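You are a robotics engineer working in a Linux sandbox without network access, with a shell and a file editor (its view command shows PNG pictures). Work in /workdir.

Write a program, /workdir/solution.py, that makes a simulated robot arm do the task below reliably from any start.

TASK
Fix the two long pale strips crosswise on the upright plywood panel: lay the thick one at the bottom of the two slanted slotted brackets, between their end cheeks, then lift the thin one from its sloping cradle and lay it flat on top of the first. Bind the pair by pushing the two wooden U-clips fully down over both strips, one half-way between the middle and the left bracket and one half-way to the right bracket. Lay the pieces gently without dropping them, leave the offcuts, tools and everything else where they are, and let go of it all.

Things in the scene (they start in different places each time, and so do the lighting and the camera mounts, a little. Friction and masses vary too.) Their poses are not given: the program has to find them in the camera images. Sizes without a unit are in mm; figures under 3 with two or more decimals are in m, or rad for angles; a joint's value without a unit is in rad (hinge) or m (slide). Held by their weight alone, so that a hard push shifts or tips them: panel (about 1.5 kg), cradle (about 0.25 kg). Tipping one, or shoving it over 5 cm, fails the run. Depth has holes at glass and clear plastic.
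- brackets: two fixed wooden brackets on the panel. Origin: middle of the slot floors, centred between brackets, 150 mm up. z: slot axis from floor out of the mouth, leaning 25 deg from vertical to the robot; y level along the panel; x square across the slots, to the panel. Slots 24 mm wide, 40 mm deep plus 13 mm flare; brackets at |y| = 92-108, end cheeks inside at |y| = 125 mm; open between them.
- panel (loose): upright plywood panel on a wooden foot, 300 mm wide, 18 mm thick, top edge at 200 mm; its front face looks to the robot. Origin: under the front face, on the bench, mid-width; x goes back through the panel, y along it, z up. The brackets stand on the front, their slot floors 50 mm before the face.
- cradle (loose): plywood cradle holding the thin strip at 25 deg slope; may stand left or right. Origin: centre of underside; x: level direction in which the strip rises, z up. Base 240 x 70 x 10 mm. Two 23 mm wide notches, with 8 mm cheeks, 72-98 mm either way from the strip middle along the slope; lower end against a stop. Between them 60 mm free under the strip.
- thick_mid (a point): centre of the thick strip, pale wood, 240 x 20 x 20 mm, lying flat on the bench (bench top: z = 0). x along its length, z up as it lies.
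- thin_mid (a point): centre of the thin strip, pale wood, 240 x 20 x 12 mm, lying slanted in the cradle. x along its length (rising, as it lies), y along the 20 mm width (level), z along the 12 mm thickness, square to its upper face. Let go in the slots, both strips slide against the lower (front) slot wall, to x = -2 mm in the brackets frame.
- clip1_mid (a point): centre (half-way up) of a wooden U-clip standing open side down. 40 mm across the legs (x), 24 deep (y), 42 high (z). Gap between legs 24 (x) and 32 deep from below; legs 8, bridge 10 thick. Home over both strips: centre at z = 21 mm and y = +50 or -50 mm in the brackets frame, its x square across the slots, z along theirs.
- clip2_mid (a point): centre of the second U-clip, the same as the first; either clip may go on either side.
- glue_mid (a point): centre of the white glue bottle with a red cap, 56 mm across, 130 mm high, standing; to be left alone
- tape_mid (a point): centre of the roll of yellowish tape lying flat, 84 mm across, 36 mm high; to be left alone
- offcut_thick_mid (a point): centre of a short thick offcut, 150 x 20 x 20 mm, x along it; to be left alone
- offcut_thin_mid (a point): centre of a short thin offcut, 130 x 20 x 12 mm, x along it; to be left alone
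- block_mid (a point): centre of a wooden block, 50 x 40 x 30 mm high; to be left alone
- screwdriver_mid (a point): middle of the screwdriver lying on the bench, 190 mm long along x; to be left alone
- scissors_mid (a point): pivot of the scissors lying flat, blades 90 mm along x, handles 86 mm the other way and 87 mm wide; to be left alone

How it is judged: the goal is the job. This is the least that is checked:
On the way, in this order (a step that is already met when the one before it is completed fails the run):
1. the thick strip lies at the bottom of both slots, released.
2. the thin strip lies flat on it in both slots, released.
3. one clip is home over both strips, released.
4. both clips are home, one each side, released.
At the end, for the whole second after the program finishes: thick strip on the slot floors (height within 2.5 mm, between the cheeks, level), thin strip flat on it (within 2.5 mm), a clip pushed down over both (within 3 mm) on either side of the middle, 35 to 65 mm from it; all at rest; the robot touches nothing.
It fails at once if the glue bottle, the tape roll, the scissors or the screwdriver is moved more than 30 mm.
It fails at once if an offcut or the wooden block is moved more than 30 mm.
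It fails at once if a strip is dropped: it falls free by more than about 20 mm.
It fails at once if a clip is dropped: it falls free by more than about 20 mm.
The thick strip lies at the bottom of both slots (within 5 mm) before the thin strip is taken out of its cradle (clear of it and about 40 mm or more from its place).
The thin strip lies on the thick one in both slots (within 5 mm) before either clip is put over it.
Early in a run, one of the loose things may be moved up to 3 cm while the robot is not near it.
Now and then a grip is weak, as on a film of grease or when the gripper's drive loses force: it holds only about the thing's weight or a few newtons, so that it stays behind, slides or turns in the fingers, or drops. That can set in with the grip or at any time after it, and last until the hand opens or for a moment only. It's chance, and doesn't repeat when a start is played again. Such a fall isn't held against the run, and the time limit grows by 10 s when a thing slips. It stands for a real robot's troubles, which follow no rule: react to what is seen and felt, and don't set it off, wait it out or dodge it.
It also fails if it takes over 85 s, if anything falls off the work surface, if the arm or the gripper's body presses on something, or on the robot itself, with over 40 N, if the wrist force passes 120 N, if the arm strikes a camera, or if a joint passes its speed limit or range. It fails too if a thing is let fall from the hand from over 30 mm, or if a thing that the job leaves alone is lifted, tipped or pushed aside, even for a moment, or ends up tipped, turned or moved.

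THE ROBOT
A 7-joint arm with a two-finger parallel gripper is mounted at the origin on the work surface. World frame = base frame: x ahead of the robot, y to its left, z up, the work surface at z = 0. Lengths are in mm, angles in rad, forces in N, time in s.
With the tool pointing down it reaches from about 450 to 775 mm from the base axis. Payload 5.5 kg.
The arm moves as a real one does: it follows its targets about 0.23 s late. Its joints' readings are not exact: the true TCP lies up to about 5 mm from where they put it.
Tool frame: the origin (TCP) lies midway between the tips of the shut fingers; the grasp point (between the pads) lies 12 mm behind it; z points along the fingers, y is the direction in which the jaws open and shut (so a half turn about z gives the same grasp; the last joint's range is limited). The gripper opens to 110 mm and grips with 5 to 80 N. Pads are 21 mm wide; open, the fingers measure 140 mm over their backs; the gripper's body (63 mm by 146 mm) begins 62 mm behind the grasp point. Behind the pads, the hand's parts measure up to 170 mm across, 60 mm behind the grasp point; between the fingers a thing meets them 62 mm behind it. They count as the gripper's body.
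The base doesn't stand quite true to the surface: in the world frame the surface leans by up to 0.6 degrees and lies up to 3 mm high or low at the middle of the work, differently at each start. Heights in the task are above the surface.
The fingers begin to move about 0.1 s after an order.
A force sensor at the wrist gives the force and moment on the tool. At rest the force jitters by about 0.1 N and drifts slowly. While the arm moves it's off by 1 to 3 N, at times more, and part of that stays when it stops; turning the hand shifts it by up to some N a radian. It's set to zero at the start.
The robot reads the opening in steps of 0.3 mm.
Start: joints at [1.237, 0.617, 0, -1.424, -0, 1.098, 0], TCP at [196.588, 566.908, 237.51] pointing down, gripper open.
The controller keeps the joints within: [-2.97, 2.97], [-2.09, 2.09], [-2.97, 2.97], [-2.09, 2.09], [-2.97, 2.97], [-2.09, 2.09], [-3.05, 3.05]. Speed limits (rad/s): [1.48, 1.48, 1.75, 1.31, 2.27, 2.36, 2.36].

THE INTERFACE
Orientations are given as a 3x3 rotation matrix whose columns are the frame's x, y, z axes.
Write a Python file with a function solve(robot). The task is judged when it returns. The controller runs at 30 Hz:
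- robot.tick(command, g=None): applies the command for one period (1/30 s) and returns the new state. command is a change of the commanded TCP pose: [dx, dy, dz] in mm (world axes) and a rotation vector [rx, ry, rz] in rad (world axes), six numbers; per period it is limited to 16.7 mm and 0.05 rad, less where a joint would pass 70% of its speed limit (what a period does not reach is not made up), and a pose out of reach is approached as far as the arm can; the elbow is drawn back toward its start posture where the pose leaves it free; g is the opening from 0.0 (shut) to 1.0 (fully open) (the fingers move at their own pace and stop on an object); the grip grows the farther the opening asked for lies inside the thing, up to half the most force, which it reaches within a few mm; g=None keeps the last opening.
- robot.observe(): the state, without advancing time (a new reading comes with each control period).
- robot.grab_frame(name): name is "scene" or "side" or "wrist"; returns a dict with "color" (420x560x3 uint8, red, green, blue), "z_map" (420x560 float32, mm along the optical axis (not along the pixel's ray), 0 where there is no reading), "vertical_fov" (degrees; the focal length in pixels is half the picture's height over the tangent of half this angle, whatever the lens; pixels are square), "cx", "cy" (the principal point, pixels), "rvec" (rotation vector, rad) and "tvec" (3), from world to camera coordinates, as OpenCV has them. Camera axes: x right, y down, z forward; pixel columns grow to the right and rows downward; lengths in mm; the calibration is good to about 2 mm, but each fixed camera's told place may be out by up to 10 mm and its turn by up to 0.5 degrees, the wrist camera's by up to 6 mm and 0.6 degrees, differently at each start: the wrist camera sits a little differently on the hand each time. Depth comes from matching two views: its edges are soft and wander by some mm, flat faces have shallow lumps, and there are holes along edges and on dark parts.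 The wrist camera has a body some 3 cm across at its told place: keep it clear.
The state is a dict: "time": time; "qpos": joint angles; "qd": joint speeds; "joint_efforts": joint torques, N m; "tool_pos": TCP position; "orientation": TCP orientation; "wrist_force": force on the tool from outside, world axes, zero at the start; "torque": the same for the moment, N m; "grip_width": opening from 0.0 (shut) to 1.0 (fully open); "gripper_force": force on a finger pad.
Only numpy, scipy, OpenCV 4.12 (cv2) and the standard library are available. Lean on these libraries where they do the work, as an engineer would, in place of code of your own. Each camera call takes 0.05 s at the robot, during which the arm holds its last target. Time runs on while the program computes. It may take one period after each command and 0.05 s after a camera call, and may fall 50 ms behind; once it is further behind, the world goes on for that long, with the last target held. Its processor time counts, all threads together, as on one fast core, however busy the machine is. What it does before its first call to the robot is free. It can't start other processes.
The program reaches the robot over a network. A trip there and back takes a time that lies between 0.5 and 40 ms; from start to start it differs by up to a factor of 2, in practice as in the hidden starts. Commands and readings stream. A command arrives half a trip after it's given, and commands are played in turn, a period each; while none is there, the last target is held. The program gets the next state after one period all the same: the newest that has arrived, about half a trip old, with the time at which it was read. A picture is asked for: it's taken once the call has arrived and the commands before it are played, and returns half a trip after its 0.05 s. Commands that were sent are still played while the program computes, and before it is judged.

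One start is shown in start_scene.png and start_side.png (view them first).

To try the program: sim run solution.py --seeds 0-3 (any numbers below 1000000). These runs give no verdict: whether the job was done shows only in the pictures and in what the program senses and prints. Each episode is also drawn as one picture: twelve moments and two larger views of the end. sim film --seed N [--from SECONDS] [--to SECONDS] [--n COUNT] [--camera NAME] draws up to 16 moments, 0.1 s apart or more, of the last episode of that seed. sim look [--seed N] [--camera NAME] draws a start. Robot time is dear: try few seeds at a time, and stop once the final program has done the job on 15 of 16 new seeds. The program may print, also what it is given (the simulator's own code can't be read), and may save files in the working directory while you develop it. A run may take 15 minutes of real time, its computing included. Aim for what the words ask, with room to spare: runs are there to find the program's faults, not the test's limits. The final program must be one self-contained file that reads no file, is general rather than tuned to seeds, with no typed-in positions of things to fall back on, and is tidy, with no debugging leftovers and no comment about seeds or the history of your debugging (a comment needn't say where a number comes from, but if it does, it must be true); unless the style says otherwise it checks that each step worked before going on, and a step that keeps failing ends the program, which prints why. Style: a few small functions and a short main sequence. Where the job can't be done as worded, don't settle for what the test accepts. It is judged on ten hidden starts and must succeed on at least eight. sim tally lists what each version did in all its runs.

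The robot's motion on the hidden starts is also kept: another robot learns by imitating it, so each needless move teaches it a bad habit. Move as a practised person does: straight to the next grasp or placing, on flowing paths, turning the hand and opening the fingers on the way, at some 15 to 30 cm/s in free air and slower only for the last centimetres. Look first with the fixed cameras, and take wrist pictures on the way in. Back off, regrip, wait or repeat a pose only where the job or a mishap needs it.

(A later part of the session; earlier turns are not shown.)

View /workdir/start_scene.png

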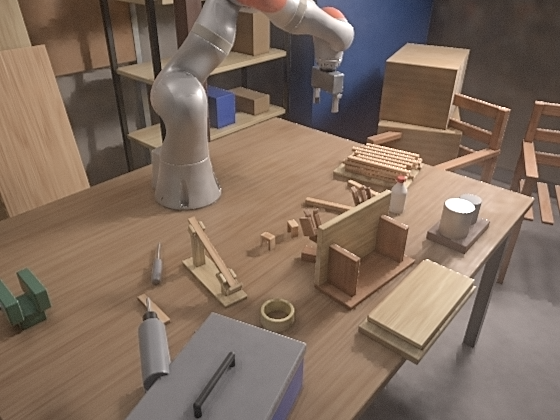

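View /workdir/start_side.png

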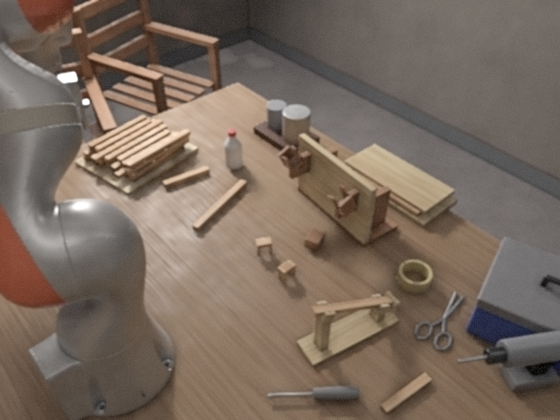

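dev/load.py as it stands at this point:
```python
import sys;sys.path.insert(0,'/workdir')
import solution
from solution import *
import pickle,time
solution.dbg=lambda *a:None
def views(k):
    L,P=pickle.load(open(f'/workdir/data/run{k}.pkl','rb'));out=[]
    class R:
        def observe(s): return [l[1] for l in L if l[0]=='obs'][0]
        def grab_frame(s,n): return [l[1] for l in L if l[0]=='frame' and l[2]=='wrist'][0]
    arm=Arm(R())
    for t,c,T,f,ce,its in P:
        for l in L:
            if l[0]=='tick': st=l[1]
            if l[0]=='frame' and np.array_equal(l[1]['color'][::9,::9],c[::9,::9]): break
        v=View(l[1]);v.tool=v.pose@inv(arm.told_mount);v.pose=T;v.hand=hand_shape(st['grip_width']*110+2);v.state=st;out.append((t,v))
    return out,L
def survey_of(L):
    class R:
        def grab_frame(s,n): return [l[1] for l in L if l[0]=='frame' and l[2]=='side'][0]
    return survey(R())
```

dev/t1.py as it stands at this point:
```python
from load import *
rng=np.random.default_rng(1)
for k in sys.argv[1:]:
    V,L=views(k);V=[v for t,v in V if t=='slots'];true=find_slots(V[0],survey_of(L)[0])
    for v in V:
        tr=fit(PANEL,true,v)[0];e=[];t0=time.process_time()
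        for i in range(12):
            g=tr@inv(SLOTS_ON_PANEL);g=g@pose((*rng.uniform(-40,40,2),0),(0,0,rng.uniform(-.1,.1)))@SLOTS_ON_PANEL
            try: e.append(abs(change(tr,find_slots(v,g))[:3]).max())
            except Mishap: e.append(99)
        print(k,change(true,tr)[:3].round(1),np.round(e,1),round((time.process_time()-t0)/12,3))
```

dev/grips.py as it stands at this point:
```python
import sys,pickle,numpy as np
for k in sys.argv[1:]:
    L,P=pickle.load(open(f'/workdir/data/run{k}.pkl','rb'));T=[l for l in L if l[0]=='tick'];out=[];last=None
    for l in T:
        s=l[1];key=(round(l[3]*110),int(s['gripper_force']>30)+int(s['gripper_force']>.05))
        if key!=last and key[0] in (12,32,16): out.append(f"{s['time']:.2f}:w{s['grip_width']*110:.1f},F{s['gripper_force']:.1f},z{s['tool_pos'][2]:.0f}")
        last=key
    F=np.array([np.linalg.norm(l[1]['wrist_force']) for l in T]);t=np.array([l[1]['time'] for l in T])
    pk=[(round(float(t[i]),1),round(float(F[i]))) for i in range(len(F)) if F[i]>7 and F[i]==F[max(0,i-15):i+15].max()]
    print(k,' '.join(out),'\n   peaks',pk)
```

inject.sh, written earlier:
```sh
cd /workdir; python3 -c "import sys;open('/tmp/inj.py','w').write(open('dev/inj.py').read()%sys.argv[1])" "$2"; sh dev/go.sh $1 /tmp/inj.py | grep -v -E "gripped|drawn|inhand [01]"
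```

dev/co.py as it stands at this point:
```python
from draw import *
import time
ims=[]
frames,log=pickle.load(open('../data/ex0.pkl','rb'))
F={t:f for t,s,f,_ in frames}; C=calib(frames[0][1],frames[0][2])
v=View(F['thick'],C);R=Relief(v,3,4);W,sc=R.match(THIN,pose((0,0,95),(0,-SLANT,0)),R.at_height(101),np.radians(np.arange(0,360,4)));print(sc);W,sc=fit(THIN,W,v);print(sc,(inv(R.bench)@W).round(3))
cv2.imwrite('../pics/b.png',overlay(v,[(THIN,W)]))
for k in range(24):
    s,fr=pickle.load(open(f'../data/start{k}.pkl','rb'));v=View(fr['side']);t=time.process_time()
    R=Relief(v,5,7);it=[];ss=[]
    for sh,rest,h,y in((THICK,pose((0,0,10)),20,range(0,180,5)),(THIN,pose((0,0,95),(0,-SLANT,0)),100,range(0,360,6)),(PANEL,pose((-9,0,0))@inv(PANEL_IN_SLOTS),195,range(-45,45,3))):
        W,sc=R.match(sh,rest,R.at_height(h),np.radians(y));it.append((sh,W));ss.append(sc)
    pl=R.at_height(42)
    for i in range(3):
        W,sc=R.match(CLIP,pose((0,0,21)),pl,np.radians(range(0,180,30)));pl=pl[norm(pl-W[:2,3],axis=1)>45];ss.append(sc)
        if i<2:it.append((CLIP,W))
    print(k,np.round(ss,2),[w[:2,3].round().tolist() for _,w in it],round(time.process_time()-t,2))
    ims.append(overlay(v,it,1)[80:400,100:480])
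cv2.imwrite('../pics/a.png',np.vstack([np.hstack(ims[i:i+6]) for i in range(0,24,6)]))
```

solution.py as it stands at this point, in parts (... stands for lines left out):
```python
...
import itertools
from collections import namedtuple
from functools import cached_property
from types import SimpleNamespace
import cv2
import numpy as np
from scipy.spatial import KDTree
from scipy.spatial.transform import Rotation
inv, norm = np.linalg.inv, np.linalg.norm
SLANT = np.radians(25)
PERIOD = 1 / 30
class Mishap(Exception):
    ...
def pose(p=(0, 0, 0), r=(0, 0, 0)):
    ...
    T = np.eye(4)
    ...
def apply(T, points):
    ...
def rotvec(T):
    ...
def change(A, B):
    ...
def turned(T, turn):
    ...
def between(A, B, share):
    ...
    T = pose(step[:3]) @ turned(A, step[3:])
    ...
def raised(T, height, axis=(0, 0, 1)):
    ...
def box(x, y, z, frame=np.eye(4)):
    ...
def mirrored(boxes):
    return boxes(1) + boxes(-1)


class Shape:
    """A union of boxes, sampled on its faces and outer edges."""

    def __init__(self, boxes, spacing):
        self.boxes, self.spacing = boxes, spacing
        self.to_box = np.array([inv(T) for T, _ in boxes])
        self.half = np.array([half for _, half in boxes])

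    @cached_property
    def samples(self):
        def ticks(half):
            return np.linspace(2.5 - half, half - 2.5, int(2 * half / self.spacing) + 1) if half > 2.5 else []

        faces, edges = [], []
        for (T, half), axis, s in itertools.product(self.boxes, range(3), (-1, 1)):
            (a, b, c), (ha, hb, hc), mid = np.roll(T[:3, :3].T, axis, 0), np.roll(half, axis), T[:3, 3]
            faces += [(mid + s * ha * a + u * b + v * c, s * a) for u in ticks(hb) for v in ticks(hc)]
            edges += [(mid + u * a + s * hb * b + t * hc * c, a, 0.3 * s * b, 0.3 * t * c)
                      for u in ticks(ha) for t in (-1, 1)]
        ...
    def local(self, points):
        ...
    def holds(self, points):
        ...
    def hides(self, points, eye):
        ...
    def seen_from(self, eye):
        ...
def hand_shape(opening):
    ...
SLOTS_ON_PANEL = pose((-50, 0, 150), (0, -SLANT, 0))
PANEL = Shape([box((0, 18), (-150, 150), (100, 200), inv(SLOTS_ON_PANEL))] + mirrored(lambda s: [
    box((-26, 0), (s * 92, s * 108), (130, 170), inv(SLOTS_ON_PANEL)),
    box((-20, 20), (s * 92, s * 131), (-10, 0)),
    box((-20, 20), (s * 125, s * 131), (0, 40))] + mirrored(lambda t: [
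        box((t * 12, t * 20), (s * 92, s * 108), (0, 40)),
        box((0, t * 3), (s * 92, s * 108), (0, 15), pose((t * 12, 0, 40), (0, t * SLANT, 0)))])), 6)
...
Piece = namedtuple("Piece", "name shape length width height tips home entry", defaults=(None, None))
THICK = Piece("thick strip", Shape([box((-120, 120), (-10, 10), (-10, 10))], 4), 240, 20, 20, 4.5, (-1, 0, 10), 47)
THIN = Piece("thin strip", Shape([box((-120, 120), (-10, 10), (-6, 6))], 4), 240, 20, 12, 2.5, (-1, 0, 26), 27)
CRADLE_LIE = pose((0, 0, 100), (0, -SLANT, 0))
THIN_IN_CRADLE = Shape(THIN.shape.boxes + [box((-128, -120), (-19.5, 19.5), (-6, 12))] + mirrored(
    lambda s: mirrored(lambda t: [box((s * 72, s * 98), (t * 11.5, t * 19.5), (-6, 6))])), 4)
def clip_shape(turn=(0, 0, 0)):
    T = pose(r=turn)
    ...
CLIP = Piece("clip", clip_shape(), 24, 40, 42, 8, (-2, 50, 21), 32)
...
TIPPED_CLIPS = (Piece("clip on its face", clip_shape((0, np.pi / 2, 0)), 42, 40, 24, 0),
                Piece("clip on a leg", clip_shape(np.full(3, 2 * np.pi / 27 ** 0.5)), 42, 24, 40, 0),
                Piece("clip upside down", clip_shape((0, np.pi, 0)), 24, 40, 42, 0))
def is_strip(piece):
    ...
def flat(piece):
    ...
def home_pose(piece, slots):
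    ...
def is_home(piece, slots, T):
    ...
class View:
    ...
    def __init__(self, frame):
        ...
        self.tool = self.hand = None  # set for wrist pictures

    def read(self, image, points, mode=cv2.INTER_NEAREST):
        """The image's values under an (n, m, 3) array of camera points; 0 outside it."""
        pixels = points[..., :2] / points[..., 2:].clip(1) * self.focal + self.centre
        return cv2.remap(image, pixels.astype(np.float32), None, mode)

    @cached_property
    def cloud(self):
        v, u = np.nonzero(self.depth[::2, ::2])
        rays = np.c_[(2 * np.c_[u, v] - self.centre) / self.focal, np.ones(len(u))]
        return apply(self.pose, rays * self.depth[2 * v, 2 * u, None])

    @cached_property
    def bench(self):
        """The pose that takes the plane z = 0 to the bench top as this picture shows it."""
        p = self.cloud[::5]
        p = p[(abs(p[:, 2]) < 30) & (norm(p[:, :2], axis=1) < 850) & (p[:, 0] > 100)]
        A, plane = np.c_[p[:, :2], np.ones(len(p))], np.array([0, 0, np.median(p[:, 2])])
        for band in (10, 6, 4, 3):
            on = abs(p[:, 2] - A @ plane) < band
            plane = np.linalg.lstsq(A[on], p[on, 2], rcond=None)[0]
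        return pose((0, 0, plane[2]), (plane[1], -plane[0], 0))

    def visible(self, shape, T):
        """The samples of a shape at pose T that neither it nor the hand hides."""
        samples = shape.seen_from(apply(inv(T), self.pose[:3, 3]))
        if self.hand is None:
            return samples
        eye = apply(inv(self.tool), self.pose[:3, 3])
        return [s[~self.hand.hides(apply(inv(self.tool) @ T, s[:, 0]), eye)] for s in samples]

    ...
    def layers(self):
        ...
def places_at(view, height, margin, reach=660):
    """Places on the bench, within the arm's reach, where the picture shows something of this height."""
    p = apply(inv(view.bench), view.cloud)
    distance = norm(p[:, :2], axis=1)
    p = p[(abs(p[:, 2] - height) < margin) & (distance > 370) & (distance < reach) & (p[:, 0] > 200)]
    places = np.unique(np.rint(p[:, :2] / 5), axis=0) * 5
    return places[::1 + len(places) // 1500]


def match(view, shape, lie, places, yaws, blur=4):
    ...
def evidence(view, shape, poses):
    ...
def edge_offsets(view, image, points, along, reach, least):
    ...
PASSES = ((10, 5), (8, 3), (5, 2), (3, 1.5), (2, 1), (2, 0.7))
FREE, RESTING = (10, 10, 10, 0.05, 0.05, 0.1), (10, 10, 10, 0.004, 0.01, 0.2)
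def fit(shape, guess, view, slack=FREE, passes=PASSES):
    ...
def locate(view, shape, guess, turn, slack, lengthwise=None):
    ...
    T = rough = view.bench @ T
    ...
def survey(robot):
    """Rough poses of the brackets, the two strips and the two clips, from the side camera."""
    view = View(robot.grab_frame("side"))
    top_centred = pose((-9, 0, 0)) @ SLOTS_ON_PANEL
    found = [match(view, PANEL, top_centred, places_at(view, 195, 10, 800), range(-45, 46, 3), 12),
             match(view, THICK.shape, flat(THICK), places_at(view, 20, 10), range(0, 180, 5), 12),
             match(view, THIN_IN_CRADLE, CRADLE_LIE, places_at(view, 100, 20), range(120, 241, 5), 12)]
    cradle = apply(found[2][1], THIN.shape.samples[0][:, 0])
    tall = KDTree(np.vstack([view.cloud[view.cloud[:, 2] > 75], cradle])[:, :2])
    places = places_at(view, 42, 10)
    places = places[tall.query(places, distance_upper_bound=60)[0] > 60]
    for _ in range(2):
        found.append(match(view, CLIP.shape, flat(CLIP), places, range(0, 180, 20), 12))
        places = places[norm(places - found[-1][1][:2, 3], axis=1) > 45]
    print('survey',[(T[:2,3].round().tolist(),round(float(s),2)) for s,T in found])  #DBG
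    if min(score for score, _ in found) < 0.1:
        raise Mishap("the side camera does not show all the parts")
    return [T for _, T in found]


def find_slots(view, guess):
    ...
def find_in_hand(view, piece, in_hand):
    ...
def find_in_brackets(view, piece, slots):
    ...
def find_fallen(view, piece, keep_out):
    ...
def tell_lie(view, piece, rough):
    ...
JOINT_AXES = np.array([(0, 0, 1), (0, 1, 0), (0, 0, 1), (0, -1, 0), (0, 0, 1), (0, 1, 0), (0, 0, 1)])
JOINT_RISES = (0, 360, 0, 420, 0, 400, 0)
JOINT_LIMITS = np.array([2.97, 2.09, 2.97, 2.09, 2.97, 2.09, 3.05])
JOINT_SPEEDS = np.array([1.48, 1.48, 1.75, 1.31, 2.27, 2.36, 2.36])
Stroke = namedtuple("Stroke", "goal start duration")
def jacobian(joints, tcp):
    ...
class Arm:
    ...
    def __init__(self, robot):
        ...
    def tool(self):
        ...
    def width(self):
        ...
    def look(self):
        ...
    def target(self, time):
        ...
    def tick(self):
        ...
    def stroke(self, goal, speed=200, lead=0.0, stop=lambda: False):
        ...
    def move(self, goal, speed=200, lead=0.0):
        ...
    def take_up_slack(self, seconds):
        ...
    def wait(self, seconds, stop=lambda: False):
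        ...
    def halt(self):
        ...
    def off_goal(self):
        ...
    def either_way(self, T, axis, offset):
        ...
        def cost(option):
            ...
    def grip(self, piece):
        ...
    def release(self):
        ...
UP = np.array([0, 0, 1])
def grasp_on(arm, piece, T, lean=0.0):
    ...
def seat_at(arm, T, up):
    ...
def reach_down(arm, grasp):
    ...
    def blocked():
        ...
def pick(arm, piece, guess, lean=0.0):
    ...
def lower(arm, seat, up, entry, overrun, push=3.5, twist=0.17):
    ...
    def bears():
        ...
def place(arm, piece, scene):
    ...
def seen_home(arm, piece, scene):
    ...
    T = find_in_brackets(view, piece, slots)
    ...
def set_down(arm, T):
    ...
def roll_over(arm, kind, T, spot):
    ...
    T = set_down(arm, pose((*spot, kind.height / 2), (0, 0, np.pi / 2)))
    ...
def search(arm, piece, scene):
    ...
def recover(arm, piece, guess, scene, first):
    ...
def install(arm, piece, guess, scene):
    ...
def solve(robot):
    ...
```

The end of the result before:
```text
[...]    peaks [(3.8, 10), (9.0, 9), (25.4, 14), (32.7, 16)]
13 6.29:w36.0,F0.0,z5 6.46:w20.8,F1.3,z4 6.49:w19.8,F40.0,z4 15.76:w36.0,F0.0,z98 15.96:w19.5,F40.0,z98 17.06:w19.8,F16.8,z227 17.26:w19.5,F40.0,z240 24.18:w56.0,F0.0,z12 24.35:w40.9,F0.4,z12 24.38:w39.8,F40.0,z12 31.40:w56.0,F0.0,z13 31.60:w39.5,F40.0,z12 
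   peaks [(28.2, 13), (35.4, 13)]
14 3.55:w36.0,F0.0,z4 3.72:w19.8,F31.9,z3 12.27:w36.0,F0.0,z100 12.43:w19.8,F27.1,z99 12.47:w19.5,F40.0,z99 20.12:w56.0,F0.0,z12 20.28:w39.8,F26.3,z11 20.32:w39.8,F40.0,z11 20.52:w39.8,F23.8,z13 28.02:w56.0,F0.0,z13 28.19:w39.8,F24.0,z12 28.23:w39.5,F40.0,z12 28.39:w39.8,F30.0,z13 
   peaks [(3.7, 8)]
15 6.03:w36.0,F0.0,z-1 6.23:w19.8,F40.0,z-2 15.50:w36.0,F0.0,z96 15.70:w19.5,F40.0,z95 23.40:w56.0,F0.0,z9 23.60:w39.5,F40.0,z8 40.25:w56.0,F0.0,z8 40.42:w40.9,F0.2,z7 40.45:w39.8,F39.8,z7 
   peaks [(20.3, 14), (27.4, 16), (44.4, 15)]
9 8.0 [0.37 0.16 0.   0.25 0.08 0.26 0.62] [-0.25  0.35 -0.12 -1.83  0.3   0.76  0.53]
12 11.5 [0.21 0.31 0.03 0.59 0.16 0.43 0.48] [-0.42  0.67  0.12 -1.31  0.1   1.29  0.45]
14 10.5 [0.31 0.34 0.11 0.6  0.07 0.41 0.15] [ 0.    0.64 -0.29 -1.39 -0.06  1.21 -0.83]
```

```bash
cd /workdir/dev; export OMP_NUM_THREADS=1 OPENBLAS_NUM_THREADS=1; cat > co3.py <<'E'
from load import *
D=[View(pickle.load(open(f'../data/start{k}.pkl','rb'))[1]['side']) for k in range(24)]
D+=[View([l[1] for l in pickle.load(open(f'../data/run{k}.pkl','rb'))[0] if l[0]=='frame'][0]) for k in range(16)]
CR=[match(v, THIN_IN_CRADLE, CRADLE_LIE, places_at(v, 100, 20), range(120, 241, 5), 12)[1] for v in D]
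def run(a):
  th,rad,bl,h,mg=a;M=[];W=[]
  for v,cr in zip(D,CR):
    p=apply(inv(v.bench),v.cloud)
    tall = KDTree(np.vstack([p[p[:, 2] > th], apply(cr, THIN.shape.samples[0][:, 0])])[:, :2])
    pl=places_at(v,h,mg);pl=pl[tall.query(pl,distance_upper_bound=rad)[0]>rad]
    c=lambda pl:match(v,CLIP.shape,pose((0,0,h-21)),pl,range(0,180,20),bl)
    a_=(abs(pl[:,0]-465)<65)&(abs(pl[:,1]-80)<75);b=(abs(pl[:,0]-465)<65)&(abs(pl[:,1]+75)<75);o=c(pl[~a_&~b])
    M.append(min(c(pl[a_])[0],c(pl[b])[0])-o[0]);W.append(o[1][:2,3].round().tolist())
  i=np.argsort(M)[:3];print(a,np.sort(M)[:5].round(2),i,[W[j] for j in i],flush=True)
import multiprocessing as mp
mp.get_context('fork').Pool(4).map(run,list(itertools.product((56,62),(60,),(9,12,16),(39,42),(10,14))))
E
python3 co3.py | sort
cat > t1.py <<'E'
from load import *
import multiprocessing as mp
def run(k):
    rng=np.random.default_rng(k);V,L=views(k);sv=survey_of(L);S=[v for t,v in V if t=='slots'];true=find_slots(S[0],sv[0]);out=[]
    for v in S:
        tr=fit(PANEL,true,v)[0];e=[]
        for i in range(10):
            g=tr@inv(SLOTS_ON_PANEL)@pose((*rng.uniform(-55,55,2),0),(0,0,rng.uniform(-.2,.2)))@SLOTS_ON_PANEL
            try: e.append(abs(change(tr,find_slots(v,g))[:3]).max())
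            except Mishap: e.append(99)
        out.append([round(x) for x in e if x>1])
    for v,sh,g in zip([v for t,v in V if t=='pick'],(THICK.shape,THIN_IN_CRADLE),sv[1:3]):
        tr=locate(v,sh,g,21,RESTING,(1,0,0));e=[]
        for i in range(10):
            g2=turned(pose((*rng.uniform(-55,55,2),0))@inv(v.bench)@tr,(0,0,rng.uniform(-.3,.3)));g2=pose((*g2[:2,3],0),(0,0,np.arctan2(g2[1,0],g2[0,0])))@(flat(THICK) if sh is THICK.shape else CRADLE_LIE)
            T=locate(v,sh,g2,21,RESTING,(1,0,0));e.append(99 if T is None else abs(change(tr,T)[:3]).max())
        out.append([round(x,1) for x in e if x>1])
    return k,out
for r in mp.get_context('fork').Pool(4).map(run,range(8,16)): print(r)
E
python3 t1.py | grep -v survey
```

```text
(56, 60, 12, 39, 10) [0.02 0.05 0.07 0.07 0.09] [39 21 15] [[570.0, -15.0], [565.0, 0.0], [560.0, -20.0]]
(56, 60, 12, 39, 14) [0.01 0.05 0.07 0.07 0.09] [39 21 15] [[565.0, -25.0], [565.0, 0.0], [560.0, -20.0]]
(56, 60, 12, 42, 10) [0.05 0.06 0.07 0.12 0.14] [39 21 15] [[570.0, -15.0], [570.0, 5.0], [560.0, -15.0]]
(56, 60, 12, 42, 14) [0.02 0.03 0.05 0.11 0.11] [15 39 21] [[560.0, -20.0], [560.0, -20.0], [560.0, -5.0]]
(56, 60, 16, 39, 10) [-0.    0.01  0.03  0.04  0.04] [39 21 15] [[570.0, -15.0], [565.0, 0.0], [560.0, -20.0]]
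(56, 60, 16, 39, 14) [-0.01  0.01  0.03  0.04  0.04] [39 21 15] [[565.0, -25.0], [565.0, 0.0], [560.0, -20.0]]
(56, 60, 16, 42, 10) [0.04 0.05 0.05 0.09 0.1 ] [39 15 21] [[570.0, -15.0], [560.0, -15.0], [570.0, 5.0]]
(56, 60, 16, 42, 14) [0.   0.   0.01 0.07 0.08] [15 39 21] [[560.0, -20.0], [560.0, -20.0], [560.0, -5.0]]
(56, 60, 9, 39, 10) [0.03 0.07 0.09 0.14 0.14] [39 21 15] [[570.0, -15.0], [565.0, 0.0], [560.0, -20.0]]
(56, 60, 9, 39, 14) [0.02 0.07 0.09 0.14 0.14] [39 21 15] [[565.0, -25.0], [565.0, 0.0], [560.0, -20.0]]
(56, 60, 9, 42, 10) [0.06 0.06 0.08 0.14 0.16] [39 21 15] [[570.0, -15.0], [570.0, 5.0], [560.0, -15.0]]
(56, 60, 9, 42, 14) [0.03 0.04 0.07 0.11 0.14] [15 39 21] [[560.0, -20.0], [560.0, -20.0], [565.0, 0.0]]
(62, 60, 12, 39, 10) [0.02 0.05 0.07 0.07 0.09] [39 21 15] [[570.0, -15.0], [565.0, 0.0], [560.0, -20.0]]
(62, 60, 12, 39, 14) [0.01 0.05 0.07 0.07 0.09] [39 21 15] [[565.0, -25.0], [565.0, 0.0], [560.0, -20.0]]
(62, 60, 12, 42, 10) [0.05 0.06 0.07 0.12 0.14] [39 21 15] [[570.0, -15.0], [570.0, 5.0], [560.0, -15.0]]
(62, 60, 12, 42, 14) [0.02 0.03 0.05 0.11 0.11] [15 39 21] [[560.0, -20.0], [560.0, -20.0], [560.0, -5.0]]
(62, 60, 16, 39, 10) [-0.    0.01  0.03  0.04  0.04] [39 21 15] [[570.0, -15.0], [565.0, 0.0], [560.0, -20.0]]
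(62, 60, 16, 39, 14) [-0.01  0.01  0.03  0.04  0.04] [39 21 15] [[565.0, -25.0], [565.0, 0.0], [560.0, -20.0]]
(62, 60, 16, 42, 10) [0.04 0.05 0.05 0.09 0.1 ] [39 15 21] [[570.0, -15.0], [560.0, -15.0], [570.0, 5.0]]
(62, 60, 16, 42, 14) [0.   0.   0.01 0.07 0.08] [15 39 21] [[560.0, -20.0], [560.0, -20.0], [560.0, -5.0]]
(62, 60, 9, 39, 10) [0.03 0.07 0.09 0.14 0.14] [39 21 15] [[570.0, -15.0], [565.0, 0.0], [560.0, -20.0]]
(62, 60, 9, 39, 14) [0.02 0.07 0.09 0.14 0.14] [39 21 15] [[565.0, -25.0], [565.0, 0.0], [560.0, -20.0]]
(62, 60, 9, 42, 10) [0.06 0.06 0.08 0.14 0.16] [39 21 15] [[570.0, -15.0], [570.0, 5.0], [560.0, -15.0]]
(62, 60, 9, 42, 14) [0.03 0.04 0.07 0.11 0.14] [15 39 21] [[560.0, -20.0], [560.0, -20.0], [565.0, 0.0]]
(8, [[], [], [], [], [], []])
(9, [[], [], [], [], [], []])
(10, [[], [], [], [], [], []])
(11, [[], [], [], [], [], []])
(12, [[], [], [], [], [], []])
(13, [[], [], [], [], [], []])
(14, [[], [], [], [], [], []])
(15, [[], [], [], [], [], []])
```

```bash
cd /workdir/dev; export OMP_NUM_THREADS=1 OPENBLAS_NUM_THREADS=1; sed -i 's/(56,62),(60,),(9,12,16),(39,42),(10,14)/(60,),(60,),(7,9,12),(42,44,46),(8,11,14)/' co3.py; python3 co3.py | sort
```

```text
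(60, 60, 12, 42, 11) [0.04 0.05 0.07 0.11 0.12] [21 39 15] [[565.0, 0.0], [570.0, -15.0], [560.0, -15.0]]
(60, 60, 12, 42, 14) [0.02 0.03 0.05 0.11 0.11] [15 39 21] [[560.0, -20.0], [560.0, -20.0], [560.0, -5.0]]
(60, 60, 12, 42, 8) [0.07 0.09 0.13 0.14 0.15] [15 21 39] [[560.0, -15.0], [575.0, 5.0], [415.0, 430.0]]
(60, 60, 12, 44, 11) [0.05 0.07 0.07 0.13 0.14] [39 21 15] [[570.0, -15.0], [575.0, -5.0], [560.0, -15.0]]
(60, 60, 12, 44, 14) [0.04 0.05 0.07 0.1  0.11] [21 39 15] [[565.0, 0.0], [570.0, -15.0], [560.0, -15.0]]
(60, 60, 12, 44, 8) [0.05 0.06 0.09 0.13 0.14] [39 15 21] [[415.0, 405.0], [560.0, -15.0], [575.0, 5.0]]
(60, 60, 12, 46, 11) [0.01 0.06 0.08 0.12 0.14] [39 15 21] [[415.0, 405.0], [560.0, -15.0], [575.0, 5.0]]
(60, 60, 12, 46, 14) [0.04 0.05 0.06 0.1  0.11] [39 21 15] [[415.0, 405.0], [285.0, -350.0], [560.0, -15.0]]
(60, 60, 12, 46, 8) [-1.1  0.   0.   0.   0. ] [39  3 24] [[410.0, 405.0], [0.0, 0.0], [0.0, 0.0]]
(60, 60, 7, 42, 11) [0.05 0.05 0.08 0.13 0.16] [21 39 15] [[570.0, 5.0], [570.0, -15.0], [560.0, -15.0]]
(60, 60, 7, 42, 14) [0.04 0.04 0.07 0.12 0.16] [39 15 21] [[560.0, -20.0], [560.0, -20.0], [570.0, 5.0]]
(60, 60, 7, 42, 8) [0.04 0.05 0.08 0.16 0.17] [39 21 15] [[415.0, 430.0], [575.0, 5.0], [560.0, -15.0]]
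(60, 60, 7, 44, 11) [0.01 0.04 0.07 0.11 0.11] [39 21 15] [[415.0, 405.0], [575.0, 5.0], [560.0, -15.0]]
(60, 60, 7, 44, 14) [0.01 0.04 0.07 0.1  0.11] [39 21 15] [[415.0, 405.0], [565.0, 0.0], [560.0, -15.0]]
(60, 60, 7, 44, 8) [0.01 0.04 0.06 0.1  0.11] [39 21 15] [[415.0, 405.0], [575.0, 5.0], [560.0, -15.0]]
(60, 60, 7, 46, 11) [-0.02  0.01  0.05  0.07  0.08] [39 21 15] [[415.0, 405.0], [575.0, 5.0], [560.0, -15.0]]
(60, 60, 7, 46, 14) [-0.02  0.01  0.05  0.07  0.08] [39 21 15] [[415.0, 405.0], [570.0, 5.0], [560.0, -15.0]]
(60, 60, 7, 46, 8) [-1.06  0.    0.    0.    0.  ] [39  3 24] [[410.0, 405.0], [0.0, 0.0], [0.0, 0.0]]
(60, 60, 9, 42, 11) [0.04 0.06 0.08 0.14 0.14] [21 39 15] [[565.0, 0.0], [570.0, -15.0], [560.0, -15.0]]
(60, 60, 9, 42, 14) [0.03 0.04 0.07 0.11 0.14] [15 39 21] [[560.0, -20.0], [560.0, -20.0], [565.0, 0.0]]
(60, 60, 9, 42, 8) [0.07 0.07 0.08 0.16 0.16] [21 39 15] [[575.0, 5.0], [415.0, 430.0], [560.0, -15.0]]
(60, 60, 9, 44, 11) [0.04 0.05 0.07 0.14 0.14] [39 21 15] [[415.0, 405.0], [575.0, -5.0], [560.0, -15.0]]
(60, 60, 9, 44, 14) [0.04 0.04 0.07 0.11 0.11] [21 39 15] [[565.0, 0.0], [415.0, 405.0], [560.0, -15.0]]
(60, 60, 9, 44, 8) [0.03 0.05 0.06 0.12 0.14] [39 21 15] [[415.0, 405.0], [575.0, 5.0], [560.0, -15.0]]
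(60, 60, 9, 46, 11) [-0.01  0.04  0.05  0.11  0.12] [39 21 15] [[415.0, 405.0], [575.0, 5.0], [560.0, -15.0]]
(60, 60, 9, 46, 14) [-0.    0.04  0.05  0.11  0.11] [39 21 15] [[415.0, 405.0], [570.0, 5.0], [560.0, -15.0]]
(60, 60, 9, 46, 8) [-1.08  0.    0.    0.    0.  ] [39  3 24] [[410.0, 405.0], [0.0, 0.0], [0.0, 0.0]]
```

```bash
cd /workdir; python3 - <<'E'
s=open('solution.py').read()
def rep(a,b):
    global s
    assert a in s,a
    s=s.replace(a,b)
rep('''    tall = KDTree(np.vstack([view.cloud[view.cloud[:, 2] > 75], cradle])[:, :2])
    places = places_at(view, 42, 10)
''','''    tall = KDTree(np.vstack([view.raised_cloud[view.raised_cloud[:, 2] > 60], cradle])[:, :2])
    places = places_at(view, 42, 9)
'''.replace('raised_cloud','relief'))
rep("range(0, 180, 20), 12)","range(0, 180, 20), 10)")
rep('''    def visible(self''','''    @cached_property
    def relief(self):
        """The cloud with its heights counted from the bench."""
        return apply(inv(self.bench), self.cloud)

    def visible(self''')
rep("    p = apply(inv(view.bench), view.cloud)\n    distance = norm(p[:, :2], axis=1)","    p = view.relief\n    distance = norm(p[:, :2], axis=1)")
open('solution.py','w').write(s)
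E
sh dev/inject.sh 8,9,11,12,13,15 '{368962:(3,1.3),363942:(4,1.9),345674:(3,2.6),335452:(1,1.6),355633:(4,0.7),362171:(1,3.1)}' | grep -v -E "pick 0.[0-4]|printed|^        clip|check 0.[0-6]"; python3 dev/grips.py 8 9 11 12 13 15 | grep peaks
```

```text
seed 8: ran (43.48 s, 2.66 s of it while the program computed)
  peaks (forces smoothed over 0.04 s; joint_speed as a share of its limit): {'wrist_N': 68.25, 'joint_speed': 0.55}
    survey [([626.0, 34.0], 0.46), ([440.0, -300.0], 0.64), ([470.0, 285.0], 0.38), ([445.0, -90.0], 0.62), ([460.0, 75.0], 0.58)]
      4.7 pick 0.82 0.97 27.0 [18.5, 9.4, -1.2, -0.7, 0.5, -3.4] [-1.6, -0.6, -0.0, -0.4, 0.0, 0.1]
      9.3 slots 0.46 0.94 109.0 [8.8, 5.0, -2.6, -0.1, 0.1, -2.0] [3.5, -0.3, -0.7, 0.1, -0.0, 0.5]
     11.8 lowered [-0.0, 0.1, -0.8]
     12.6 check 1.0 [-0.4, -0.0, 0.4, 0.1, -0.9, 0.2]
     14.9 pick 0.67 0.96 137.0 [17.6, -3.5, -1.4, -0.4, 0.2, -6.1] [-2.9, 0.5, 0.4, 0.1, -0.0, 0.9]
     18.7 slots 0.59 0.91 310.0 [-0.4, 1.3, -2.4, 0.3, 0.3, 0.1] [4.0, 2.0, -0.6, -0.0, 0.1, 0.1]
     20.9 lowered [-0.0, -0.1, -0.9]
     21.7 check 1.0 [-0.1, 0.0, 0.4, -0.1, -0.3, -0.0]
     24.0 pick 0.94 0.99 99.0 [-0.5, -0.1, -1.8, -0.1, 0.7, 35.7] [-0.7, -0.2, -0.1, 0.0, 0.2, 5.7]
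    INJECT 27.0 [531. -40. 200.]
     27.2 slots 0.33 0.95 55.0 [0.9, -1.8, -2.2, -0.3, -0.1, -0.2] [5.6, -2.2, 0.1, -0.1, -0.2, -0.2]
     27.2 inhand?
    clip: it has shifted too far in the fingers
    27.1667 [553. -26. 231.]
    clip: it slipped out of the fingers
    27.6583 [568. -15. 259.]
     29.8 fallen clip 0.42 [485.0, 85.0, 21.0, 0.0, 0.0, 75.0]
     29.8 fallen clip on its face 0.38 [620.0, -45.0, 12.0, 0.0, 0.0, 0.0]
     29.8 fallen clip on a leg 0.35 [485.0, 85.0, 20.0, 0.0, 0.0, 0.0]
     29.8 fallen clip upside down 0.31 [410.0, 260.0, 21.0, 0.0, 0.0, 120.0]
     31.4 fallen clip 0.33 [480.0, 95.0, 21.0, 0.0, 0.0, 90.0]
     31.4 fallen clip on its face 0.69 [615.0, -45.0, 12.0, 0.0, 0.0, 15.0]
     31.4 fallen clip on a leg 0.3 [485.0, 85.0, 20.0, 0.0, 0.0, -15.0]
     31.4 fallen clip upside down 0.29 [395.0, 265.0, 21.0, 0.0, 0.0, -60.0]
    found the clip on its face, rolling it over
    clip: it is not where it was last seen
    35.2333 [623. -63. 162.]
     37.2 fallen clip 0.38 [485.0, 85.0, 21.0, 0.0, 0.0, 75.0]
     37.2 fallen clip on its face 0.73 [620.0, -45.0, 12.0, 0.0, 0.0, 15.0]
     37.2 fallen clip on a leg 0.3 [485.0, 85.0, 20.0, 0.0, 0.0, 0.0]
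     37.2 fallen clip upside down 0.3 [590.0, 245.0, 21.0, 0.0, 0.0, 120.0]
     39.0 pick 0.9 0.95 99.0 [0.6, 1.5, -2.2, -0.0, 0.5, -6.7] [0.6, 1.5, -0.2, 0.1, 0.1, 0.8]
     39.0 pick 0.63 0.77 99.0 [1.1, 2.0, -2.4, -0.7, 0.3, -6.8] [1.0, 2.0, -0.3, -0.6, -0.0, -1.8]
     39.0 pick 0.56 0.74 99.0 [0.5, 1.3, -2.4, -0.2, 0.6, -6.6] [0.5, 1.3, -0.4, -0.1, 0.3, -1.6]
     39.0 pick 0.66 0.77 99.0 [1.6, 0.2, -2.4, -0.2, 0.4, -6.3] [1.5, 0.2, -0.3, -0.1, 0.0, 1.2]
    found the clip on its face, rolling it over
     41.3 pick 0.63 0.9 99.0 [-1.3, -1.1, -2.2, -0.4, 0.6, -0.1] [-1.4, -1.1, 0.3, -0.0, 0.2, 7.4]
    clip: the fingers cannot get down around it
    42.1167 [616. -45.  66.]
    Stopped: the clip could not be put in its place
    ID 368962
seed 9: ran (37.57 s, 0.3 s of it while the program computed)
  peaks (forces smoothed over 0.04 s; joint_speed as a share of its limit): {'wrist_N': 16.73, 'joint_speed': 0.62}
    survey [([646.0, -16.0], 0.48), ([430.0, -280.0], 0.61), ([465.0, 320.0], 0.41), ([455.0, -35.0], 0.57), ([455.0, 75.0], 0.49)]
      4.6 pick 0.82 0.98 39.0 [7.4, -16.6, -1.6, -1.3, 1.1, 1.7] [-7.7, 3.4, 0.0, -0.8, 0.3, 1.7]
      8.2 slots 0.54 0.94 264.0 [-2.6, 7.1, -3.9, 0.2, 0.9, -2.0] [0.9, 2.3, 0.7, 0.2, 0.3, 0.5]
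     10.7 lowered [0.0, -0.1, -0.8]
     11.5 check 1.0 [-0.7, 0.0, 0.5, 0.0, 1.7, -0.1]
     13.8 pick 0.72 0.94 141.0 [14.5, -16.6, -4.1, -0.6, 0.4, 1.0] [-1.3, 2.1, 0.6, 0.2, -0.0, 1.0]
     18.1 slots 0.55 0.9 245.0 [-0.1, -0.2, -4.5, -0.0, -0.1, 0.0] [3.6, 0.1, -0.0, -0.2, -0.6, 0.0]
     20.3 lowered [0.0, 0.1, -1.1]
     21.1 check 0.99 [0.4, 0.0, 0.5, -0.2, 1.6, 0.1]
     22.0 pick 0.89 0.96 99.0 [14.7, -13.2, -3.0, -0.1, 0.5, -4.9] [-0.6, 1.8, 0.1, -0.1, -0.1, -4.9]
     24.9 slots 0.38 0.94 166.0 [0.5, -0.6, -3.3, 0.0, 0.2, 0.1] [4.1, -0.4, 1.1, -0.1, -0.3, 0.1]
     27.4 lowered [-0.1, 0.2, -0.2]
     28.2 check 0.99 [-1.6, -0.4, 0.7, -0.6, -0.1, -0.2]
     29.4 pick 0.92 0.93 99.0 [14.0, -12.1, -3.2, -0.1, 0.3, 13.5] [-1.1, 2.9, 0.2, -0.1, -0.0, -1.5]
     32.3 slots 0.34 0.95 132.0 [0.2, 1.0, -4.0, 0.1, -0.3, -0.0] [3.9, 1.2, 0.7, -0.0, -0.8, -0.0]
    INJECT 32.9 [589.  37. 235.]
    clip: it slipped out of the fingers
    33.4333 [617.  40. 193.]
     35.8 check 0.99 [-3.3, -0.1, 0.7, -0.6, 1.0, 0.3]
    ID 363942
seed 11: ran (34.88 s, 0.34 s of it while the program computed)
  peaks (forces smoothed over 0.04 s; joint_speed as a share of its limit): {'wrist_N': 44.44, 'joint_speed': 0.55}
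    survey [([622.0, -11.0], 0.46), ([440.0, 295.0], 0.63), ([485.0, -280.0], 0.56), ([450.0, -80.0], 0.52), ([460.0, 90.0], 0.51)]
      2.0 pick 0.85 0.93 41.0 [15.0, -18.6, -4.0, -1.2, -0.3, -3.1] [-9.9, -3.7, -0.1, -0.7, -0.0, 0.4]
      6.5 slots 0.53 0.93 298.0 [2.4, -3.3, -2.7, 0.2, -0.0, 0.1] [3.1, 2.0, -0.9, 0.1, 0.2, 0.1]
      9.0 lowered [-0.0, -0.0, -0.9]
      9.7 check 0.99 [-0.4, 0.6, 0.3, -0.2, 1.7, -0.1]
     12.2 pick 0.85 0.94 216.0 [-0.8, -3.9, -1.3, -1.0, -0.0, -0.2] [-1.0, -0.2, 0.0, -0.2, -0.1, -0.2]
     16.1 slots 0.37 0.93 27.0 [-0.2, -1.6, -3.2, -0.6, -0.3, -0.2] [5.8, 7.5, -1.2, -0.3, 0.1, -0.2]
     18.2 lowered [0.0, 0.0, -0.9]
     19.0 check 0.99 [-0.3, -0.7, 0.3, -0.0, -0.1, 0.2]
     19.9 pick 0.9 0.96 99.0 [9.4, -0.7, -4.1, -1.2, -0.4, -7.1] [-0.4, -0.9, -0.1, -0.8, 0.2, 7.9]
     22.8 slots 0.35 0.93 160.0 [-0.4, 0.0, -1.9, -0.3, 0.1, -0.0] [5.6, -1.0, -0.1, 0.1, 0.5, -0.0]
    INJECT 24.05 [610.  38. 189.]
     24.6 lowered [-0.6, -1.3, -4.3]
     25.4 check 0.97 [-1.3, 0.3, 0.5, -1.3, 0.2, 0.6]
     26.6 pick 0.87 0.97 99.0 [8.2, 2.1, -3.4, -0.7, -0.7, -12.1] [-1.6, -3.1, -0.1, -0.3, -0.2, 2.9]
     29.4 slots 0.25 0.97 59.0 [5.9, 0.1, -2.0, 0.5, 0.1, -0.5] [11.9, 59.1, -0.1, 0.9, 0.5, -0.5]
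     32.2 lowered [0.0, -0.1, 1.1]
     33.0 check 1.0 [-1.6, -0.6, 0.3, -0.7, 0.2, -0.6]
    ID 345674
seed 12: ran (41.73 s, 0.38 s of it while the program computed)
  peaks (forces smoothed over 0.04 s; joint_speed as a share of its limit): {'wrist_N': 18.01, 'joint_speed': 0.59}
    survey [([616.0, 53.0], 0.36), ([445.0, 280.0], 0.55), ([475.0, -270.0], 0.66), ([465.0, 70.0], 0.66), ([470.0, -40.0], 0.54)]
      2.2 pick 0.91 0.99 33.0 [14.2, -5.3, -1.9, -1.3, -0.3, -3.7] [-0.7, -0.4, -0.1, -0.7, -0.0, -0.2]
    INJECT 5.425 [487. 196. 247.]
    thick strip: it slipped out of the fingers
    5.8583 [507. 116. 260.]
      8.1 fallen thick strip 0.83 [500.0, 120.0, 10.0, 0.0, 0.0, 120.0]
      9.7 pick 0.71 0.95 12.0 [-3.2, 8.7, -1.0, -0.6, 0.1, 1.0] [-8.2, 13.7, -0.1, -0.3, 0.3, 1.0]
     12.8 slots 0.55 0.94 334.0 [34.8, 1.4, 0.3, 0.1, -0.3, -3.3] [0.6, 1.5, 0.1, 0.0, -0.0, -0.8]
     15.4 lowered [-0.0, -0.1, -0.9]
     16.2 check 1.0 [-0.7, -0.0, 0.6, 0.0, 1.7, 0.0]
     18.4 pick 0.75 0.94 126.0 [7.9, -9.8, 1.6, -0.4, -0.0, -1.4] [-2.2, -1.1, 0.4, 0.3, -0.1, 2.1]
     22.7 slots 0.41 0.93 46.0 [0.2, -1.5, 1.1, -0.4, 0.4, -0.3] [1.5, 2.5, 0.8, 0.1, 0.9, -0.3]
     24.9 lowered [0.0, 0.1, -0.8]
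     25.7 check 1.0 [-1.2, 0.0, 0.1, 0.0, 0.3, -0.1]
     26.6 pick 0.85 0.93 99.0 [13.9, -12.5, -1.1, -0.8, -0.9, -19.3] [-0.9, -2.7, 0.2, -0.3, -0.2, -4.3]
     29.5 slots 0.39 0.94 176.0 [-0.5, -0.0, 1.0, -0.2, -0.7, -0.1] [1.1, -1.3, 0.1, 0.3, -0.1, -0.1]
     31.8 lowered [-0.1, -0.2, -0.6]
     32.6 check 1.0 [-1.8, -1.3, 0.2, 0.6, 0.4, 0.1]
     33.8 pick 0.89 0.99 99.0 [7.0, -15.4, -0.1, -1.2, 0.4, 19.3] [-2.9, -0.7, -0.1, -0.5, 0.6, 4.3]
     36.7 slots 0.31 0.96 26.0 [1.5, -0.1, 1.0, 0.0, 0.6, 0.1] [7.9, 63.6, 0.1, 0.5, 1.1, 0.1]
     39.2 lowered [0.0, -0.2, 0.2]
     39.9 check 1.0 [-1.9, -1.0, 0.0, -0.4, 0.1, 0.1]
    ID 335452
seed 13: stopped at 38.40 s: the force at the wrist passed 120 N (38.4 s, 1.04 s of it while the program computed)
  peaks (forces smoothed over 0.04 s; joint_speed as a share of its limit): {'wrist_N': 138.46, 'joint_speed': 0.56}
    survey [([646.0, 13.0], 0.34), ([465.0, -310.0], 0.62), ([445.0, 285.0], 0.4), ([460.0, -95.0], 0.75), ([455.0, 65.0], 0.4)]
      4.8 pick 0.78 0.98 25.0 [-5.0, 2.7, -1.7, -0.8, 0.7, 1.7] [-10.0, 2.7, -0.1, -0.5, 0.0, 1.7]
      9.2 slots 0.41 0.94 76.0 [14.5, 4.1, -2.1, 0.2, 0.2, -0.9] [4.3, -0.8, -0.6, 0.1, 0.2, 1.6]
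     11.7 lowered [0.0, 0.1, -0.8]
     12.4 check 1.0 [-0.7, 0.0, 0.7, -0.0, 0.1, 0.0]
     14.3 pick 0.67 0.93 104.0 [15.8, -4.9, 0.0, -0.8, 0.1, 0.1] [0.4, -0.7, 0.2, -0.3, -0.1, 0.1]
     18.7 slots 0.59 0.89 265.0 [-0.4, 1.6, -2.4, 0.3, 0.3, 0.1] [3.5, -2.4, -0.8, -0.1, -0.2, 0.1]
     20.9 lowered [-0.0, -0.0, -0.8]
     21.7 check 0.99 [0.7, 0.0, 0.5, -0.1, 0.9, 0.1]
     22.7 pick 0.87 1.0 99.0 [23.1, -21.0, -1.6, 0.1, 0.5, -12.6] [-2.1, -0.9, -0.0, -0.1, -0.0, 2.4]
     25.8 slots 0.34 0.95 132.0 [0.2, 0.0, -2.7, -0.0, -0.1, 0.1] [4.0, 1.1, -0.9, -0.4, -0.6, 0.1]
     28.1 lowered [-0.0, 0.2, -0.6]
     28.9 check 0.99 [-1.1, -0.1, 0.5, -0.2, 0.1, -0.4]
     29.9 pick 0.92 0.98 99.0 [9.7, 4.5, -0.9, 0.2, 0.4, -2.0] [-0.5, -0.4, -0.1, -0.1, 0.1, -2.0]
    INJECT 32.1917 [472.  70.  84.]
    clip: it slipped out of the fingers
    32.6583 [541.  71. 185.]
     34.9 fallen clip 0.63 [580.0, 45.0, 21.0, 0.0, 0.0, -15.0]
     34.9 fallen clip on its face 0.23 [490.0, 410.0, 12.0, 0.0, 0.0, 105.0]
     34.9 fallen clip on a leg 0.75 [575.0, 45.0, 20.0, -0.0, -0.0, -105.0]
     34.9 fallen clip upside down 0.33 [410.0, 240.0, 21.0, 0.0, 0.0, 75.0]
     36.1 pick 0.61 0.96 99.0 [4.2, 2.7, -3.9, -0.4, 0.4, -4.3] [-1.0, -2.3, -2.2, -0.2, -0.1, -1.8]
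     36.1 pick 0.64 0.96 99.0 [4.2, 2.7, -3.9, -0.4, 0.4, -4.3] [-1.0, -2.3, -2.2, -0.2, -0.1, -1.8]
     36.1 pick 0.79 0.87 99.0 [3.9, 2.7, -1.8, -0.4, 0.7, -0.6] [-1.3, -2.4, -0.1, -0.2, 0.1, 1.9]
     36.1 pick 0.8 0.85 99.0 [3.8, 2.5, -1.7, -0.8, 0.7, -1.0] [-1.4, -2.5, -0.0, -0.5, 0.2, 1.5]
     37.4 pick 0.91 0.99 99.0 [-1.0, 0.3, -1.4, -0.4, 0.1, 5.0] [-1.1, 0.3, 0.3, -0.2, -0.4, 5.0]
    ID 355633
seed 15: ran (36.31 s, 0.15 s of it while the program computed)
  peaks (forces smoothed over 0.04 s; joint_speed as a share of its limit): {'wrist_N': 17.93, 'joint_speed': 0.49}
    survey [([637.0, 39.0], 0.38), ([465.0, -265.0], 0.6), ([460.0, 285.0], 0.46), ([450.0, 90.0], 0.76), ([470.0, -80.0], 0.26)]
      4.5 pick 0.88 0.95 23.0 [-5.5, -11.6, -7.3, -0.3, 0.1, -3.3] [-0.6, -1.6, -0.1, -0.4, -0.1, 0.2]
      8.6 slots 0.42 0.95 106.0 [0.9, -32.1, -4.0, 0.1, 0.0, 0.2] [6.4, -1.6, 1.2, -0.1, 0.2, 2.7]
    INJECT 9.3583 [587.  35. 228.]
    thick strip: it slipped out of the fingers
    9.925 [611.  11. 201.]
     12.1 check 0.89 [-2.0, 3.7, 0.1, -0.3, 0.1, 0.1]
     13.4 pick 0.68 0.93 161.0 [11.5, -14.1, -3.5, 0.5, 0.1, -2.3] [1.2, 0.9, 0.5, 0.5, -0.1, 1.2]
     17.5 slots 0.58 0.91 248.0 [0.6, 2.8, -4.5, 1.0, -0.2, 0.2] [1.1, 0.1, 0.9, 0.2, -0.1, 0.2]
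     19.6 lowered [0.0, 0.2, -1.1]
     20.4 check 1.0 [-1.0, -0.0, -0.2, -0.5, 0.0, 0.2]
     21.3 pick 0.89 0.99 99.0 [5.9, -1.8, -5.8, 2.1, -0.0, 8.4] [0.9, -1.6, 0.5, 1.4, -0.0, 8.4]
     24.2 slots 0.26 0.95 134.0 [0.3, -0.2, -2.9, 0.2, 0.3, -0.0] [5.7, -3.0, 1.9, -0.6, 0.5, -2.5]
     26.6 lowered [0.0, 0.2, -0.3]
     27.4 check 0.99 [-1.9, 0.0, 0.6, -0.6, 0.2, -0.7]
     28.5 pick 0.88 0.96 99.0 [0.9, -11.7, -4.8, 0.3, -0.1, 17.6] [1.0, 3.6, 0.3, -0.4, 0.2, 2.6]
     31.5 slots 0.33 0.96 130.0 [0.2, 0.8, -4.8, -0.2, -0.3, 0.1] [5.7, -1.9, 0.7, -1.1, -0.1, 2.6]
     33.7 lowered [0.0, 0.1, -1.0]
     34.5 check 1.0 [-2.2, 0.6, 0.1, -0.2, 0.5, -0.5]
    ID 362171
6 run
   peaks [(35.2, 57), (42.0, 17)]
   peaks [(20.3, 11), (27.4, 15)]
   peaks [(24.6, 45), (32.2, 13)]
   peaks [(3.8, 10), (31.8, 16), (39.2, 17)]
   peaks [(28.1, 14)]
   peaks [(19.6, 15), (26.6, 16), (30.2, 7), (33.7, 15)]
```

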